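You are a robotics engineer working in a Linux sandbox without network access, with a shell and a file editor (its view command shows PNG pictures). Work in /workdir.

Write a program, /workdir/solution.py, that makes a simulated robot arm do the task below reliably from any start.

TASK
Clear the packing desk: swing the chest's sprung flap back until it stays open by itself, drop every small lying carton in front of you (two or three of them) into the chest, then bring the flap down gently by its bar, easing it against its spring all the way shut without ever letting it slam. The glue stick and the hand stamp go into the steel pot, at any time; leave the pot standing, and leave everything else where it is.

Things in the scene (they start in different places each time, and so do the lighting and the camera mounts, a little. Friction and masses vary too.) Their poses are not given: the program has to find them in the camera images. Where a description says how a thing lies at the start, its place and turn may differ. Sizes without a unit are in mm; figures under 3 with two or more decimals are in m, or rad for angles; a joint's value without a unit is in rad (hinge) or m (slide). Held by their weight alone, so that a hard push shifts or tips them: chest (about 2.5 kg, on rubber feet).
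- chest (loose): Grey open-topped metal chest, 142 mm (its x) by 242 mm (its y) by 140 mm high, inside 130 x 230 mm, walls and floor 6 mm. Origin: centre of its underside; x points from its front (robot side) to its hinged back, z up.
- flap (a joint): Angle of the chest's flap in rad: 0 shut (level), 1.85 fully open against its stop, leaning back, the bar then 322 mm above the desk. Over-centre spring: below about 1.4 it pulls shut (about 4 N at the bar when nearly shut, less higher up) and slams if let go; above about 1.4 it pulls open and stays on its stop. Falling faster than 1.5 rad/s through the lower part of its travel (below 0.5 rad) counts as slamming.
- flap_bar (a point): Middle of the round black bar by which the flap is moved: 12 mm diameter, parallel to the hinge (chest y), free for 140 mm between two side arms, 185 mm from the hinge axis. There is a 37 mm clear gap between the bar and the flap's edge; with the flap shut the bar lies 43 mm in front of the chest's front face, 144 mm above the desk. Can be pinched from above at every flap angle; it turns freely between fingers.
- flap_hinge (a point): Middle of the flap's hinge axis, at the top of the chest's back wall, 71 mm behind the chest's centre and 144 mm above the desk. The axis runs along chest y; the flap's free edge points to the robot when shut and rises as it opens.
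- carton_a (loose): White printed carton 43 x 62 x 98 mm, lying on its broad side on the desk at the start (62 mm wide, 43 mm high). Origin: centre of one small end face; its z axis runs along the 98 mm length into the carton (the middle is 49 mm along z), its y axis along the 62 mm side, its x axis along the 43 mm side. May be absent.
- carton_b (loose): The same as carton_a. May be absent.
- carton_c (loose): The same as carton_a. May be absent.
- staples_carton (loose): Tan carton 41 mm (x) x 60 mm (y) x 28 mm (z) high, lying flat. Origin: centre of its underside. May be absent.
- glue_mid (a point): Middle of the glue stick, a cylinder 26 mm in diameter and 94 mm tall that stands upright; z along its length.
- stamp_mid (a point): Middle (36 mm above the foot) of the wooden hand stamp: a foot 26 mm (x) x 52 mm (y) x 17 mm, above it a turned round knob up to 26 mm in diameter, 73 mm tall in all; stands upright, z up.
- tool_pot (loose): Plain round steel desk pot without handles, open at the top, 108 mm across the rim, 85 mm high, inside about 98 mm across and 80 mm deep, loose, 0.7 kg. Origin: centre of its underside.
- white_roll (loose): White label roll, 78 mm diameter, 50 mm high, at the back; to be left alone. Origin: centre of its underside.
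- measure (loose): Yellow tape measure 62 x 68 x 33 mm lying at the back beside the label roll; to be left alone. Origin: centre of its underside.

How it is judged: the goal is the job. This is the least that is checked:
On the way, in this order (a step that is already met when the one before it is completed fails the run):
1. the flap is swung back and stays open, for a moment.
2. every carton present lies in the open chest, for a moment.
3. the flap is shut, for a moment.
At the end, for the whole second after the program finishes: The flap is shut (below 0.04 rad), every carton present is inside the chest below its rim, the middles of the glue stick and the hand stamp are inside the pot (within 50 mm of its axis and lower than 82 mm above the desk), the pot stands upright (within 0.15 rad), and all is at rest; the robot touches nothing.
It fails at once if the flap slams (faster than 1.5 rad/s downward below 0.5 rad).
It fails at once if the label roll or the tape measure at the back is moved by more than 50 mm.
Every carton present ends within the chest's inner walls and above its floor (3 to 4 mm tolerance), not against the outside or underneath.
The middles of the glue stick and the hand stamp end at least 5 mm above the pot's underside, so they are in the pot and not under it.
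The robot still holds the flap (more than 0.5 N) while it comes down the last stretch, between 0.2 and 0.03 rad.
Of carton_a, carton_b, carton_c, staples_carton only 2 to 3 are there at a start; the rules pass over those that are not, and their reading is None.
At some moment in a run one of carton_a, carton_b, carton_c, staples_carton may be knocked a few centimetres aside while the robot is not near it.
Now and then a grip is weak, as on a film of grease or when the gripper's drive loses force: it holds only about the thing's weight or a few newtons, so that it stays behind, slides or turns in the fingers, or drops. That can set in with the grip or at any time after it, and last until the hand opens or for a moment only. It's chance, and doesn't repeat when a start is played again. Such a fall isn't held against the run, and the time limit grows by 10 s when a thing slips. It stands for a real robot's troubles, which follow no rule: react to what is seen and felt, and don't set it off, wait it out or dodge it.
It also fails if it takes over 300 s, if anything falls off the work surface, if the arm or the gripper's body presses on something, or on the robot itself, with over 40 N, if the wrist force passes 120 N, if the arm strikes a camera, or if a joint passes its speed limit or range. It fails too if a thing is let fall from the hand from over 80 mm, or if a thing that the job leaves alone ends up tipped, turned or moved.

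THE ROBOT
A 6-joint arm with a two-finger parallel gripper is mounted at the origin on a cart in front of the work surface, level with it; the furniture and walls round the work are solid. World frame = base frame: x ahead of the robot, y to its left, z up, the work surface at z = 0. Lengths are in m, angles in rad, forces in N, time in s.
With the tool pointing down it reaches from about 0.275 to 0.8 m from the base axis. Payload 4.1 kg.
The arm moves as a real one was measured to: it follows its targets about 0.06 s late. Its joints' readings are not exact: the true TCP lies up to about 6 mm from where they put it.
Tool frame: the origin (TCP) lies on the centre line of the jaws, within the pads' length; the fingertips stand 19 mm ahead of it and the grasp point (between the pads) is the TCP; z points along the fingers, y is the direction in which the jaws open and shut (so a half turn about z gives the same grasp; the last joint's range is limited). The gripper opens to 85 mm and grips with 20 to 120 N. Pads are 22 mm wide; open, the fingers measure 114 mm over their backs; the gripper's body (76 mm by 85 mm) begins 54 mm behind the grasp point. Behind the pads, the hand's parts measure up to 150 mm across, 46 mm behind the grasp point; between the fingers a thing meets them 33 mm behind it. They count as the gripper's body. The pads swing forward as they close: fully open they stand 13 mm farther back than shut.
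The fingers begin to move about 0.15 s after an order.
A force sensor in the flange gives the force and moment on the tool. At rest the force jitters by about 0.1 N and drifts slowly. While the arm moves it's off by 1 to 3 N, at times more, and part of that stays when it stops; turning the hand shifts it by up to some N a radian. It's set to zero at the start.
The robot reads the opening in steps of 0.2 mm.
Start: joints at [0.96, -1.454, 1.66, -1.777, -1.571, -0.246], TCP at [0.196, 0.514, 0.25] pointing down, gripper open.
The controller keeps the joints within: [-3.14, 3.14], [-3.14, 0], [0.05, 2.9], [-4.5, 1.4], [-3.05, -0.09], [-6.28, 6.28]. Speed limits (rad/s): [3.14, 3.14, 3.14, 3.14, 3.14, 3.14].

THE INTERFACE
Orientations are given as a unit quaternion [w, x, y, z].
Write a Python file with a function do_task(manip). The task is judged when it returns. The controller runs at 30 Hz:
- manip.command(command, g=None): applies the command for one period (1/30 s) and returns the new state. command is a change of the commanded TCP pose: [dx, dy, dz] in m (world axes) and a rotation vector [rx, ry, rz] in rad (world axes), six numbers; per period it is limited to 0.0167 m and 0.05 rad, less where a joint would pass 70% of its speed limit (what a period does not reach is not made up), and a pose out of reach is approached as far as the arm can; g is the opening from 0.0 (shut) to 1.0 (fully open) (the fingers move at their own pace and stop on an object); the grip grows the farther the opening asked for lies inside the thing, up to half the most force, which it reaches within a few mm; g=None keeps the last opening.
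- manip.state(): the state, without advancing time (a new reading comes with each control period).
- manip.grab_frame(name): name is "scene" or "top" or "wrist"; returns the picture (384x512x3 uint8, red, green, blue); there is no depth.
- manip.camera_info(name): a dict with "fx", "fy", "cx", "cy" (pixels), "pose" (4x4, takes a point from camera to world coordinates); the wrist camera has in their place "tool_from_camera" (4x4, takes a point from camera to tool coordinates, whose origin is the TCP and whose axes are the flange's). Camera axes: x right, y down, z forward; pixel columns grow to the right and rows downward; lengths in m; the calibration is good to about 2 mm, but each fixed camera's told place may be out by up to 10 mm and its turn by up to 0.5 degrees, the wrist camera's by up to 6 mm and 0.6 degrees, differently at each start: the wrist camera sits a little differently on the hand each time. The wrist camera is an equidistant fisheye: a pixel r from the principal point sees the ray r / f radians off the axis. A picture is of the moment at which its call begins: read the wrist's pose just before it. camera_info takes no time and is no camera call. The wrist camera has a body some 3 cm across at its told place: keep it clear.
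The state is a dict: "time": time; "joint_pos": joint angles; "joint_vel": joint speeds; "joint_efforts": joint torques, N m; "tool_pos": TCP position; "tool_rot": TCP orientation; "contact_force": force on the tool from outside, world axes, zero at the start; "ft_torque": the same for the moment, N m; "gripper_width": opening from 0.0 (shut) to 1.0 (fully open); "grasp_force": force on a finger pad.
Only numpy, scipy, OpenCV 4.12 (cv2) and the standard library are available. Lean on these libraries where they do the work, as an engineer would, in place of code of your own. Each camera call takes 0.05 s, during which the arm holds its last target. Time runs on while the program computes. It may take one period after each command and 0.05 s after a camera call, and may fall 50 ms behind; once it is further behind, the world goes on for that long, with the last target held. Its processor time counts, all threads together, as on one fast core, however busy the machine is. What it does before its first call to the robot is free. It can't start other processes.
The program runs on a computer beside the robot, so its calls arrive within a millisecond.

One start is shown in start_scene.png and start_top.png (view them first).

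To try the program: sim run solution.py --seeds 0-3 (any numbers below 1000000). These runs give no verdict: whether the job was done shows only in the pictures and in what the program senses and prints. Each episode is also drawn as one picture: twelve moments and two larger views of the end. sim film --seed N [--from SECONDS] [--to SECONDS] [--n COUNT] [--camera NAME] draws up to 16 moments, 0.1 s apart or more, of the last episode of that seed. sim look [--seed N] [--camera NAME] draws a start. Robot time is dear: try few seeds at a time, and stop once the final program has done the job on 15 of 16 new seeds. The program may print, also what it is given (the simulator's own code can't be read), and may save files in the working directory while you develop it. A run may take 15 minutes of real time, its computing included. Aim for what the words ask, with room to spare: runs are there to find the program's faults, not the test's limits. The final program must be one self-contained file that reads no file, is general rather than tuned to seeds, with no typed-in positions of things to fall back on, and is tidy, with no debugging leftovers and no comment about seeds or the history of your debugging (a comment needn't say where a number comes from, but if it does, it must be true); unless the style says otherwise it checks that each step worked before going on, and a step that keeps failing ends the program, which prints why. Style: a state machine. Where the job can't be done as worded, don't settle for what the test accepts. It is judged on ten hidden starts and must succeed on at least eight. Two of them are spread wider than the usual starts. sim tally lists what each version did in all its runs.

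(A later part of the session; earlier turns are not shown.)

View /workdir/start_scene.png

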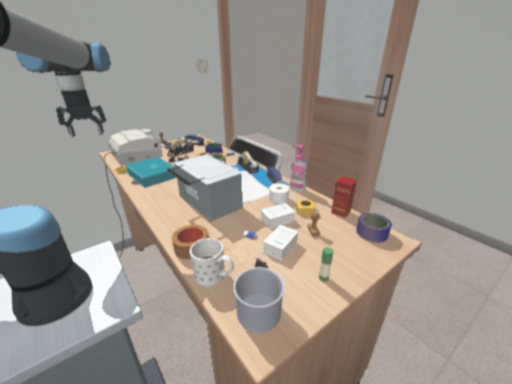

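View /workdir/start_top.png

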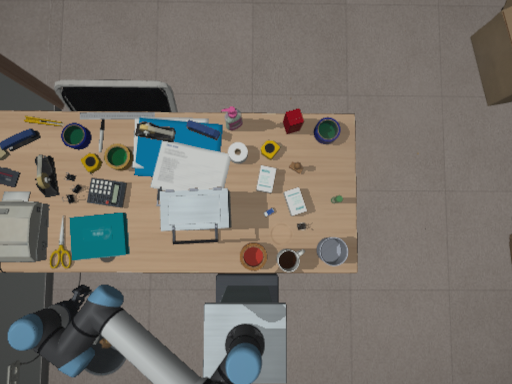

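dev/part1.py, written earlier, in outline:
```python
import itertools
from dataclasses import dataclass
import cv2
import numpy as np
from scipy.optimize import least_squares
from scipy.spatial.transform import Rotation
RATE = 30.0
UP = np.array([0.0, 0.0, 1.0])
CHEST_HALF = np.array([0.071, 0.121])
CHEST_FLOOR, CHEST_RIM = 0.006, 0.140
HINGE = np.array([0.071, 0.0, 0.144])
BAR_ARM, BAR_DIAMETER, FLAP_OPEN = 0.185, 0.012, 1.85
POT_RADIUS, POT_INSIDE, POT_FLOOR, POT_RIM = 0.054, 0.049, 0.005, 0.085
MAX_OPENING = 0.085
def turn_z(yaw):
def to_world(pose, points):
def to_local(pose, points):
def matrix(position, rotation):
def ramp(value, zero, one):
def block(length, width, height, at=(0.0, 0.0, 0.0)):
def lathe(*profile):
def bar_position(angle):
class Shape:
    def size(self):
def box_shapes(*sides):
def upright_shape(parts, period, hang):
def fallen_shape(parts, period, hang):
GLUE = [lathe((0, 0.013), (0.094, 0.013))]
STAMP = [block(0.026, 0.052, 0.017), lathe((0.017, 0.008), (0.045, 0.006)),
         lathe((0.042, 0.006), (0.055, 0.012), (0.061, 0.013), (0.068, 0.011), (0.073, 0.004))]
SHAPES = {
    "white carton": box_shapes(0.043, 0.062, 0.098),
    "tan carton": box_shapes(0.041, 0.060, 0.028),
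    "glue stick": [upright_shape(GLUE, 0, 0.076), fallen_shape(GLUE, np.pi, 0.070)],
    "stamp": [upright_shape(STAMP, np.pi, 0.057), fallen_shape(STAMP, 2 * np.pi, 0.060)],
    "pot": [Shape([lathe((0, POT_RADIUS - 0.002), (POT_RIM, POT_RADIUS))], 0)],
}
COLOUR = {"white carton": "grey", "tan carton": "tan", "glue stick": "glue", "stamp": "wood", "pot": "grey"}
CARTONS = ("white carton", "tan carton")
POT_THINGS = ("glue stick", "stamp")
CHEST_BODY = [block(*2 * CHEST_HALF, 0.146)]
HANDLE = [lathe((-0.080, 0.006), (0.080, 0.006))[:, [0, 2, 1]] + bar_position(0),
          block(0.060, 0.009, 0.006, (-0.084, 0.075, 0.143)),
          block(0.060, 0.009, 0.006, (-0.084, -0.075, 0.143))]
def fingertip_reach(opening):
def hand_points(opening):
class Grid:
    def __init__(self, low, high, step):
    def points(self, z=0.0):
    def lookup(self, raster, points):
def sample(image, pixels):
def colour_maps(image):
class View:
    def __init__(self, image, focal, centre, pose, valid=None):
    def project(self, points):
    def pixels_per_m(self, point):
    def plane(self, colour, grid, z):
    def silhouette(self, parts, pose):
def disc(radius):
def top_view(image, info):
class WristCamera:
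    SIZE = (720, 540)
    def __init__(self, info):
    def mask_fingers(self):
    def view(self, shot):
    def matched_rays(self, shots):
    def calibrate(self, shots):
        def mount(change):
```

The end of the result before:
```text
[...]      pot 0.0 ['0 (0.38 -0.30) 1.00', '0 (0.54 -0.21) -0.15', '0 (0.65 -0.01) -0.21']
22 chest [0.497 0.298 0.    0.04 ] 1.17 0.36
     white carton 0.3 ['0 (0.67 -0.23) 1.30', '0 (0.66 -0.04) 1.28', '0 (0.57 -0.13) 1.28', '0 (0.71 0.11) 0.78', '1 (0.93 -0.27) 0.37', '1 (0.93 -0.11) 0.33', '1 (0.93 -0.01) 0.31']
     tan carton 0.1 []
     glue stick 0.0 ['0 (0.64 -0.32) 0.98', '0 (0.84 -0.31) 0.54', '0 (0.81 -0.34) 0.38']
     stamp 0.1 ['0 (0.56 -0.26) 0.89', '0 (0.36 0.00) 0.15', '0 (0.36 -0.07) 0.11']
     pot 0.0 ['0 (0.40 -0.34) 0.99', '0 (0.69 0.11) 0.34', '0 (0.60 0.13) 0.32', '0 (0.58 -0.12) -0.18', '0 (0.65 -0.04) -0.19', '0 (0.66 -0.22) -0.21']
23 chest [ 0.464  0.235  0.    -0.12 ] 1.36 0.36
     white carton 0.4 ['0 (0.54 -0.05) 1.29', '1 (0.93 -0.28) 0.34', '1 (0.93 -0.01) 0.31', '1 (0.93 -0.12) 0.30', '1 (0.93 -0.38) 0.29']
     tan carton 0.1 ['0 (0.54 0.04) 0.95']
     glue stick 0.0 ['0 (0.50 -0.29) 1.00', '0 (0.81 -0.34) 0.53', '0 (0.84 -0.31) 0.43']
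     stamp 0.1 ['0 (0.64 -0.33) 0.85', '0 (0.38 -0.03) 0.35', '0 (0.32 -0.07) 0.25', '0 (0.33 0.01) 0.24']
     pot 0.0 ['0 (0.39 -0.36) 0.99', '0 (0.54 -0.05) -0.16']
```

```bash
cd /workdir; cat > dev/t2.py <<'E'
import sys;sys.path.insert(0,'dev')
from part1 import *
import pickle,glob,time
np.set_printoptions(precision=3,suppress=True,linewidth=170)
for i,f in enumerate(sorted(glob.glob('data/g*.pkl'))):
    d=pickle.load(open(f,'rb'));v=top_view(d['top'],d['top_info'])
    logs=np.log(d['top'].astype('f4')+2);a, b = logs[..., 0] - logs[..., 1], logs[..., 1] - logs[..., 2]
    desk = (abs(a - 0.22) < 0.09) & (abs(b - 0.26) < 0.11);a0,b0=np.median(a[desk]), np.median(b[desk]);a-=a0;b-=b0
    o=''
    for k in ('stamp','tan carton','glue stick'):
        r=scan(v,k,(REACHABLE.points()[...,0]>.42)*(REACHABLE.points()[...,0]<.78))
        if r:
            m=cv2.erode(v.silhouette(r[0].shape.parts,r[0].pose),disc(1))>0
            o+=f' {k[:4]} {np.percentile(a[m],[20,80])} {np.percentile(b[m],[20,80])}'
    m=v.silhouette([block(.3,.4,0)],np.array([.58,-.2,0,0]))*(v.maps['thing']<.1)>0
    print(i,np.array([a0,b0]),o,'desk',np.percentile(a[m],[2,98]),np.percentile(b[m],[2,98]))
np.set_printoptions(precision=4)
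for f in sorted(glob.glob('data/s*.pkl')):
    d=pickle.load(open(f,'rb'));cam=WristCamera(d['wrist_info'])
    shots=[(matrix(s['tool_pos'],Rotation.from_quat(s['tool_rot'],scalar_first=True)),im) for s,im in d['views']]
    t=time.time();print(f,cam.calibrate(shots[:6]),time.time()-t);V=[cam.view(s) for s in shots]
    v=top_view(d['top'],d['top_info']);ch,sc=spot_chest(v)
    print(ch,fit_chest(V[:2],ch),fit_chest(V[1::-1],ch),sep='\n')
    ims=[cv2.remap(s[1],*cam.maps,1)[...,::-1].copy() for s in shots]
    def draw(parts,p):
        for w,im in zip(V,ims):
            pts,n=outline(w,parts,p)
            for u in w.project(to_world(p,pts)).reshape(-1,2):cv2.circle(im,tuple(np.rint(u).astype(int).tolist()),0,(255,0,255),-1)
    draw(HANDLE+CHEST_BODY,fit_chest(V[:2],ch)[0])
    for k in SHAPES:
        for s in scan(v,k,(REACHABLE.points()[...,0]>.3)*(REACHABLE.points()[...,0]<.78)*(REACHABLE.points()[...,1]<.12)):
            if s.score<.5:continue
            vs=[w for w in V if (w.silhouette(s.shape.parts,s.pose)*w.valid).sum()>.97*w.silhouette(s.shape.parts,s.pose).sum()>100]
            for sub in (vs[:2],vs[-2:]):
                if not sub: continue
                t=time.time();r=locate(sub,k,s.pose[:2]);print(k,len(sub),[id(x) for x in SHAPES[k]].index(id(r.shape)),r.pose,round(r.score,2),'top',(s.pose-r.pose)[:2],round(time.time()-t,2))
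            draw(r.shape.parts,r.pose)
    for im in ims: im[cam.valid==0]//=2;im[cam.valid==0,2]+=60
    cv2.imwrite('pics/f%s.png'%f[-8:-4],np.vstack([np.hstack([ims[0],ims[3]]),np.hstack([ims[6],ims[7]])]))
E
python3 dev/t2.py
```

View /workdir/pics/f2599.png

```text
0 [0.18  0.222]  stam [0.095 0.134] [0.135 0.19 ] tan  [-0.103 -0.098] [0.036 0.045] glue [-0.985 -0.367] [0.09  0.289] desk [-0.019  0.012] [-0.016  0.014]
1 [0.205 0.27 ]  stam [0.09  0.129] [0.119 0.181] tan  [-0.103 -0.098] [0.034 0.042] glue [-1.01  -0.266] [0.026 0.288] desk [-0.014  0.013] [-0.014  0.016]
2 [0.19  0.235]  stam [0.094 0.138] [0.149 0.195] tan  [-0.105 -0.096] [0.03  0.039] glue [-1.004 -0.342] [0.052 0.293] desk [-0.018  0.013] [-0.023  0.012]
3 [0.183 0.205]  stam [0.095 0.126] [0.142 0.179] glue [-0.989 -0.31 ] [0.019 0.289] desk [-0.014  0.012] [-0.019  0.013]
4 [0.176 0.255]  stam [0.12  0.159] [0.132 0.19 ] glue [-1.    -0.304] [0.044 0.302] desk [-0.058  0.038] [-0.016  0.015]
5 [0.162 0.232]  stam [0.117 0.164] [0.141 0.198] tan  [-0.162 -0.155] [0.027 0.04 ] glue [-1.014 -0.282] [0.017 0.3  ] desk [-0.046  0.03 ] [-0.016  0.013]
6 [0.179 0.198]  stam [0.039 0.092] [0.054 0.132] glue [-0.744 -0.166] [0.005 0.258] desk [-0.041  0.01 ] [-0.016  0.013]
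7 [0.184 0.221]  stam [0.094 0.124] [0.152 0.197] glue [-1.022 -0.281] [0.033 0.295] desk [-0.014  0.015] [-0.017  0.013]
8 [0.189 0.231]  stam [0.089 0.127] [0.126 0.186] tan  [-0.107 -0.097] [0.028 0.044] glue [-1.043 -0.338] [0.048 0.3  ] desk [-0.021  0.013] [-0.023  0.013]
9 [0.185 0.284]  stam [0.141 0.17 ] [0.147 0.197] tan  [-0.176 -0.166] [0.027 0.036] glue [-0.984 -0.258] [0.021 0.297] desk [-0.049  0.044] [-0.014  0.014]
10 [0.199 0.228]  stam [0.07  0.111] [0.086 0.15 ] tan  [-0.099 -0.09 ] [0.028 0.038] glue [-0.907 -0.263] [0.024 0.277] desk [-0.017  0.013] [-0.017  0.016]
11 [0.187 0.216]  stam [0.093 0.134] [0.145 0.196] tan  [-0.105 -0.093] [0.025 0.038] glue [-1.002 -0.356] [0.066 0.29 ] desk [-0.016  0.013] [-0.019  0.014]
12 [0.177 0.215]  stam [0.092 0.127] [0.14 0.19] tan  [-0.108 -0.098] [0.014 0.038] glue [-1.027 -0.267] [0.017 0.298] desk [-0.013  0.012] [-0.014  0.014]
13 [0.166 0.211]  stam [0.07  0.098] [0.09  0.137] glue [-0.77  -0.219] [0.021 0.257] desk [-0.013  0.012] [-0.012  0.014]
14 [0.199 0.228]  stam [0.085 0.123] [0.131 0.183] tan  [-0.1   -0.095] [0.034 0.043] glue [-0.992 -0.293] [0.047 0.286] desk [-0.018  0.012] [-0.016  0.016]
15 [0.162 0.23 ]  stam [0.066 0.115] [0.072 0.137] tan  [-0.162 -0.146] [0.017 0.041] glue [-0.774 -0.149] [0.017 0.267] desk [-0.056  0.024] [-0.018  0.012]
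16 [0.223 0.274]  stam [0.061 0.097] [0.068 0.137] tan  [-0.1  -0.09] [0.03  0.044] glue [-0.762 -0.198] [0.01 0.25] desk [-0.011  0.015] [-0.011  0.018]
17 [0.18  0.232]  stam [0.097 0.128] [0.143 0.2  ] tan  [-0.129 -0.12 ] [0.023 0.045] glue [-1.033 -0.334] [0.068 0.293] desk [-0.022  0.012] [-0.015  0.014]
18 [0.191 0.239]  stam [0.096 0.139] [0.14  0.185] tan  [-0.102 -0.096] [0.03  0.039] glue [-0.997 -0.289] [0.035 0.285] desk [-0.016  0.016] [-0.016  0.014]
19 [0.178 0.218]  stam [0.09  0.118] [0.137 0.175] tan  [-0.102 -0.095] [0.036 0.042] glue [-0.508 -0.166] [0.004 0.18 ] desk [-0.028  0.016] [-0.031  0.017]
20 [0.187 0.216]  stam [0.088 0.119] [0.121 0.187] glue [-0.998 -0.306] [0.045 0.295] desk [-0.014  0.016] [-0.014  0.017]
21 [0.176 0.201]  stam [0.075 0.115] [0.102 0.166] glue [-0.976 -0.272] [0.029 0.3  ] desk [-0.019  0.014] [-0.025  0.017]
22 [0.201 0.236]  stam [0.107 0.147] [0.146 0.193] glue [-1.019 -0.32 ] [0.043 0.299] desk [-0.047  0.021] [-0.019  0.014]
23 [0.209 0.258]  stam [0.099 0.133] [0.132 0.192] tan  [-0.103 -0.092] [0.034 0.043] glue [-0.987 -0.39 ] [0.091 0.284] desk [-0.019  0.014] [-0.022  0.017]
data/s1799225601474.pkl 129 0.26076221466064453
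[ 0.452  0.292  0.    -0.12 ]
(array([ 0.4412,  0.2847,  0.0018, -0.1162]), np.float64(0.701310153691106))
(array([ 0.4412,  0.2847,  0.0018, -0.1162]), np.float64(0.701310153691106))
white carton 2 0 [0.5057 0.0179 0.0023 0.3574] 1.2 top [0.0097 0.0067] 0.09
white carton 2 0 [0.5061 0.0176 0.0026 0.3643] 1.23 top [0.0093 0.007 ] 0.1
white carton 2 0 [ 0.6175 -0.1485  0.0031  1.024 ] 1.25 top [0.0089 0.0089] 0.08
white carton 2 0 [ 0.6165 -0.1478  0.0006  1.0251] 1.24 top [0.0099 0.0082] 0.08
white carton 1 1 [0.7143 0.13   0.     1.3783] 0.43 top [ 0.0022 -0.0044] 0.06
white carton 1 1 [0.7143 0.13   0.     1.3783] 0.43 top [ 0.0022 -0.0044] 0.06
glue stick 2 0 [ 0.5011 -0.3182  0.0003  0.339 ] 0.62 top [0.0079 0.0095] 0.04
glue stick 2 0 [ 0.4983 -0.3183 -0.0051 -0.5988] 0.7 top [0.0107 0.0096] 0.04
stamp 2 0 [ 0.6462 -0.2621 -0.0007  1.6169] 0.92 top [0.0073 0.0088] 0.07
stamp 2 0 [ 0.6456 -0.2609  0.0019  1.6229] 0.95 top [0.0079 0.0076] 0.07
pot 1 0 [ 0.3999 -0.3512 -0.0051  0.0149] 0.71 top [0.0062 0.0057] 0.01
pot 1 0 [ 0.3999 -0.3512 -0.0051  0.0149] 0.71 top [0.0062 0.0057] 0.01
data/s1799225601994.pkl 395 0.25994277000427246
[ 0.482  0.289  0.    -0.12 ]
(array([ 0.4892,  0.2902, -0.0016, -0.1381]), np.float64(0.8919753086419753))
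(array([ 0.4892,  0.2902, -0.0016, -0.1381]), np.float64(0.8919753086419753))
white carton 2 0 [0.5769 0.0256 0.0021 1.7397] 1.18 top [-0.0101 -0.0055] 0.1
white carton 2 0 [0.5769 0.0256 0.0021 1.7397] 1.18 top [-0.0101 -0.0055] 0.1
white carton 2 0 [ 0.5296 -0.2597  0.0004  0.7326] 1.27 top [-0.0124 -0.005 ] 0.08
white carton 2 0 [ 0.5298 -0.2583  0.      0.7306] 1.29 top [-0.0126 -0.0064] 0.09
white carton 1 0 [ 0.7086  0.1282 -0.0002  1.4622] 0.41 top [-0.0142 -0.0333] 0.07
white carton 1 0 [ 0.7086  0.1282 -0.0002  1.4622] 0.41 top [-0.0142 -0.0333] 0.07
white carton 1 2 [ 0.7431  0.009  -0.0023  1.1544] 0.26 top [-0.0049 -0.0054] 0.08
white carton 1 2 [ 0.7431  0.009  -0.0023  1.1544] 0.26 top [-0.0049 -0.0054] 0.08
tan carton 2 0 [ 0.6678 -0.254  -0.0089 -0.0552] 0.95 top [-0.0146 -0.0041] 0.07
tan carton 2 0 [ 0.6669 -0.2517 -0.0024 -0.0545] 0.87 top [-0.0137 -0.0064] 0.07
glue stick 2 0 [ 0.7007 -0.148   0.0022 -0.2694] 0.86 top [-0.0108 -0.0062] 0.04
glue stick 2 0 [ 0.7007 -0.148   0.0022 -0.2694] 0.86 top [-0.0108 -0.0062] 0.04
stamp 2 0 [ 0.6207 -0.1835  0.0014  2.0245] 0.91 top [-0.0116 -0.0047] 0.07
stamp 2 0 [ 0.6216 -0.1823  0.0014  2.0332] 0.86 top [-0.0125 -0.0059] 0.13
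pot 2 0 [ 0.3876 -0.2998  0.001   0.4209] 0.84 top [-0.0125 -0.0055] 0.01
pot 2 0 [ 0.3876 -0.2998  0.001   0.4209] 0.84 top [-0.0125 -0.0055] 0.01
data/s1799225602599.pkl 91 0.18158745765686035
[0.527 0.16  0.    0.08 ]
(array([ 0.5089,  0.1567, -0.0063,  0.0882]), np.float64(0.6395604395604395))
(array([ 0.5089,  0.1567, -0.0064,  0.0882]), np.float64(0.6434065934065933))
white carton 2 0 [ 0.481  -0.1096  0.0072  0.3403] 1.25 top [0.0105 0.0006] 0.08
white carton 2 0 [ 0.4797 -0.1115  0.0011  0.3359] 0.89 top [0.0119 0.0025] 0.08
white carton 2 0 [ 0.686  -0.1188  0.012   2.273 ] 0.87 top [ 0.0137 -0.0016] 0.07
white carton 2 0 [ 0.6856 -0.1136  0.0104  2.268 ] 0.93 top [ 0.0141 -0.0068] 0.08
white carton 1 1 [ 0.7163  0.1347 -0.0001  1.3799] 0.43 top [ 0.0017 -0.0351] 0.07
white carton 1 1 [ 0.7163  0.1347 -0.0001  1.3799] 0.43 top [ 0.0017 -0.0351] 0.07
white carton 1 2 [ 0.7233 -0.0002  0.005   1.0727] 0.2 top [ 0.019  -0.0037] 0.08
white carton 1 2 [ 0.7233 -0.0002  0.005   1.0727] 0.2 top [ 0.019  -0.0037] 0.08
white carton 2 2 [ 0.4845  0.0646 -0.0003  0.0597] 0.22 top [ 0.0283 -0.0025] 0.08
white carton 2 0 [0.5047 0.0697 0.0081 0.0992] 0.68 top [ 0.008  -0.0076] 0.1
tan carton 2 0 [ 0.571  -0.0191  0.0031  2.6632] 0.74 top [ 0.0124 -0.0013] 0.08
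tan carton 2 0 [ 0.5704 -0.0166  0.012   2.6583] 0.45 top [ 0.0131 -0.0038] 0.07
glue stick 2 0 [ 0.6333 -0.1912  0.012   0.486 ] 0.36 top [ 0.0146 -0.001 ] 0.04
glue stick 2 0 [ 0.6368 -0.1901  0.0008  0.502 ] 0.38 top [ 0.0111 -0.0022] 0.04
stamp 2 0 [ 0.5937 -0.3326  0.012   1.7009] 0.31 top [ 0.0105 -0.0028] 0.08
stamp 2 0 [ 0.5952 -0.333   0.0047  1.7078] 0.49 top [ 0.0089 -0.0024] 0.07
pot 2 0 [ 0.4585 -0.3038  0.0054  0.5323] 0.63 top [0.0109 0.0004] 0.01
pot 2 0 [ 0.4575 -0.3006 -0.0002 -0.0241] 0.52 top [ 0.0119 -0.0028] 0.01
data/s1799225602641.pkl 201 0.19516205787658691
[ 0.464  0.235  0.    -0.12 ]
(array([ 0.4566,  0.2447,  0.0017, -0.0953]), np.float64(0.7828001752848378))
(array([ 0.4566,  0.2447,  0.0017, -0.0953]), np.float64(0.7828001752848378))
white carton 2 0 [ 0.5414 -0.0414  0.0071  1.4006] 1.29 top [ 0.0032 -0.0108] 0.1
white carton 2 0 [ 0.5405 -0.0414  0.0068  1.3993] 1.27 top [ 0.0042 -0.0108] 0.09
white carton 1 1 [ 0.7165  0.1333 -0.0001  1.3815] 0.74 top [ 0.0034 -0.0276] 0.07
white carton 1 1 [ 0.7165  0.1333 -0.0001  1.3815] 0.74 top [ 0.0034 -0.0276] 0.07
white carton 1 2 [0.7363 0.0089 0.0016 1.1326] 0.25 top [ 0.0098 -0.0122] 0.08
white carton 1 2 [0.7363 0.0089 0.0016 1.1326] 0.25 top [ 0.0098 -0.0122] 0.08
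white carton 1 0 [ 0.5981  0.1341 -0.0001  2.9236] 0.51 top [-0.0031 -0.0183] 0.08
white carton 1 0 [ 0.5981  0.1341 -0.0001  2.9236] 0.51 top [-0.0031 -0.0183] 0.08
tan carton 2 0 [0.5378 0.0455 0.0074 0.1714] 0.72 top [ 0.0044 -0.0103] 0.08
tan carton 2 0 [0.5378 0.0455 0.0074 0.1714] 0.72 top [ 0.0044 -0.0103] 0.08
glue stick 2 0 [ 0.5017 -0.2773  0.0046  0.001 ] 0.96 top [-0.0006 -0.0083] 0.04
glue stick 2 0 [ 0.4996 -0.2765  0.0005 -0.0208] 0.95 top [ 0.0015 -0.0091] 0.04
stamp 2 0 [ 0.6424 -0.3153  0.0071  0.437 ] 0.95 top [-0.0014 -0.0102] 0.07
stamp 2 0 [ 0.6435 -0.3149  0.005   0.4649] 0.94 top [-0.0025 -0.0106] 0.07
pot 1 0 [ 0.3903 -0.3504  0.0026  0.0164] 0.72 top [-0.0026 -0.0055] 0.01
pot 1 0 [ 0.3903 -0.3504  0.0026  0.0164] 0.72 top [-0.0026 -0.0055] 0.01
```

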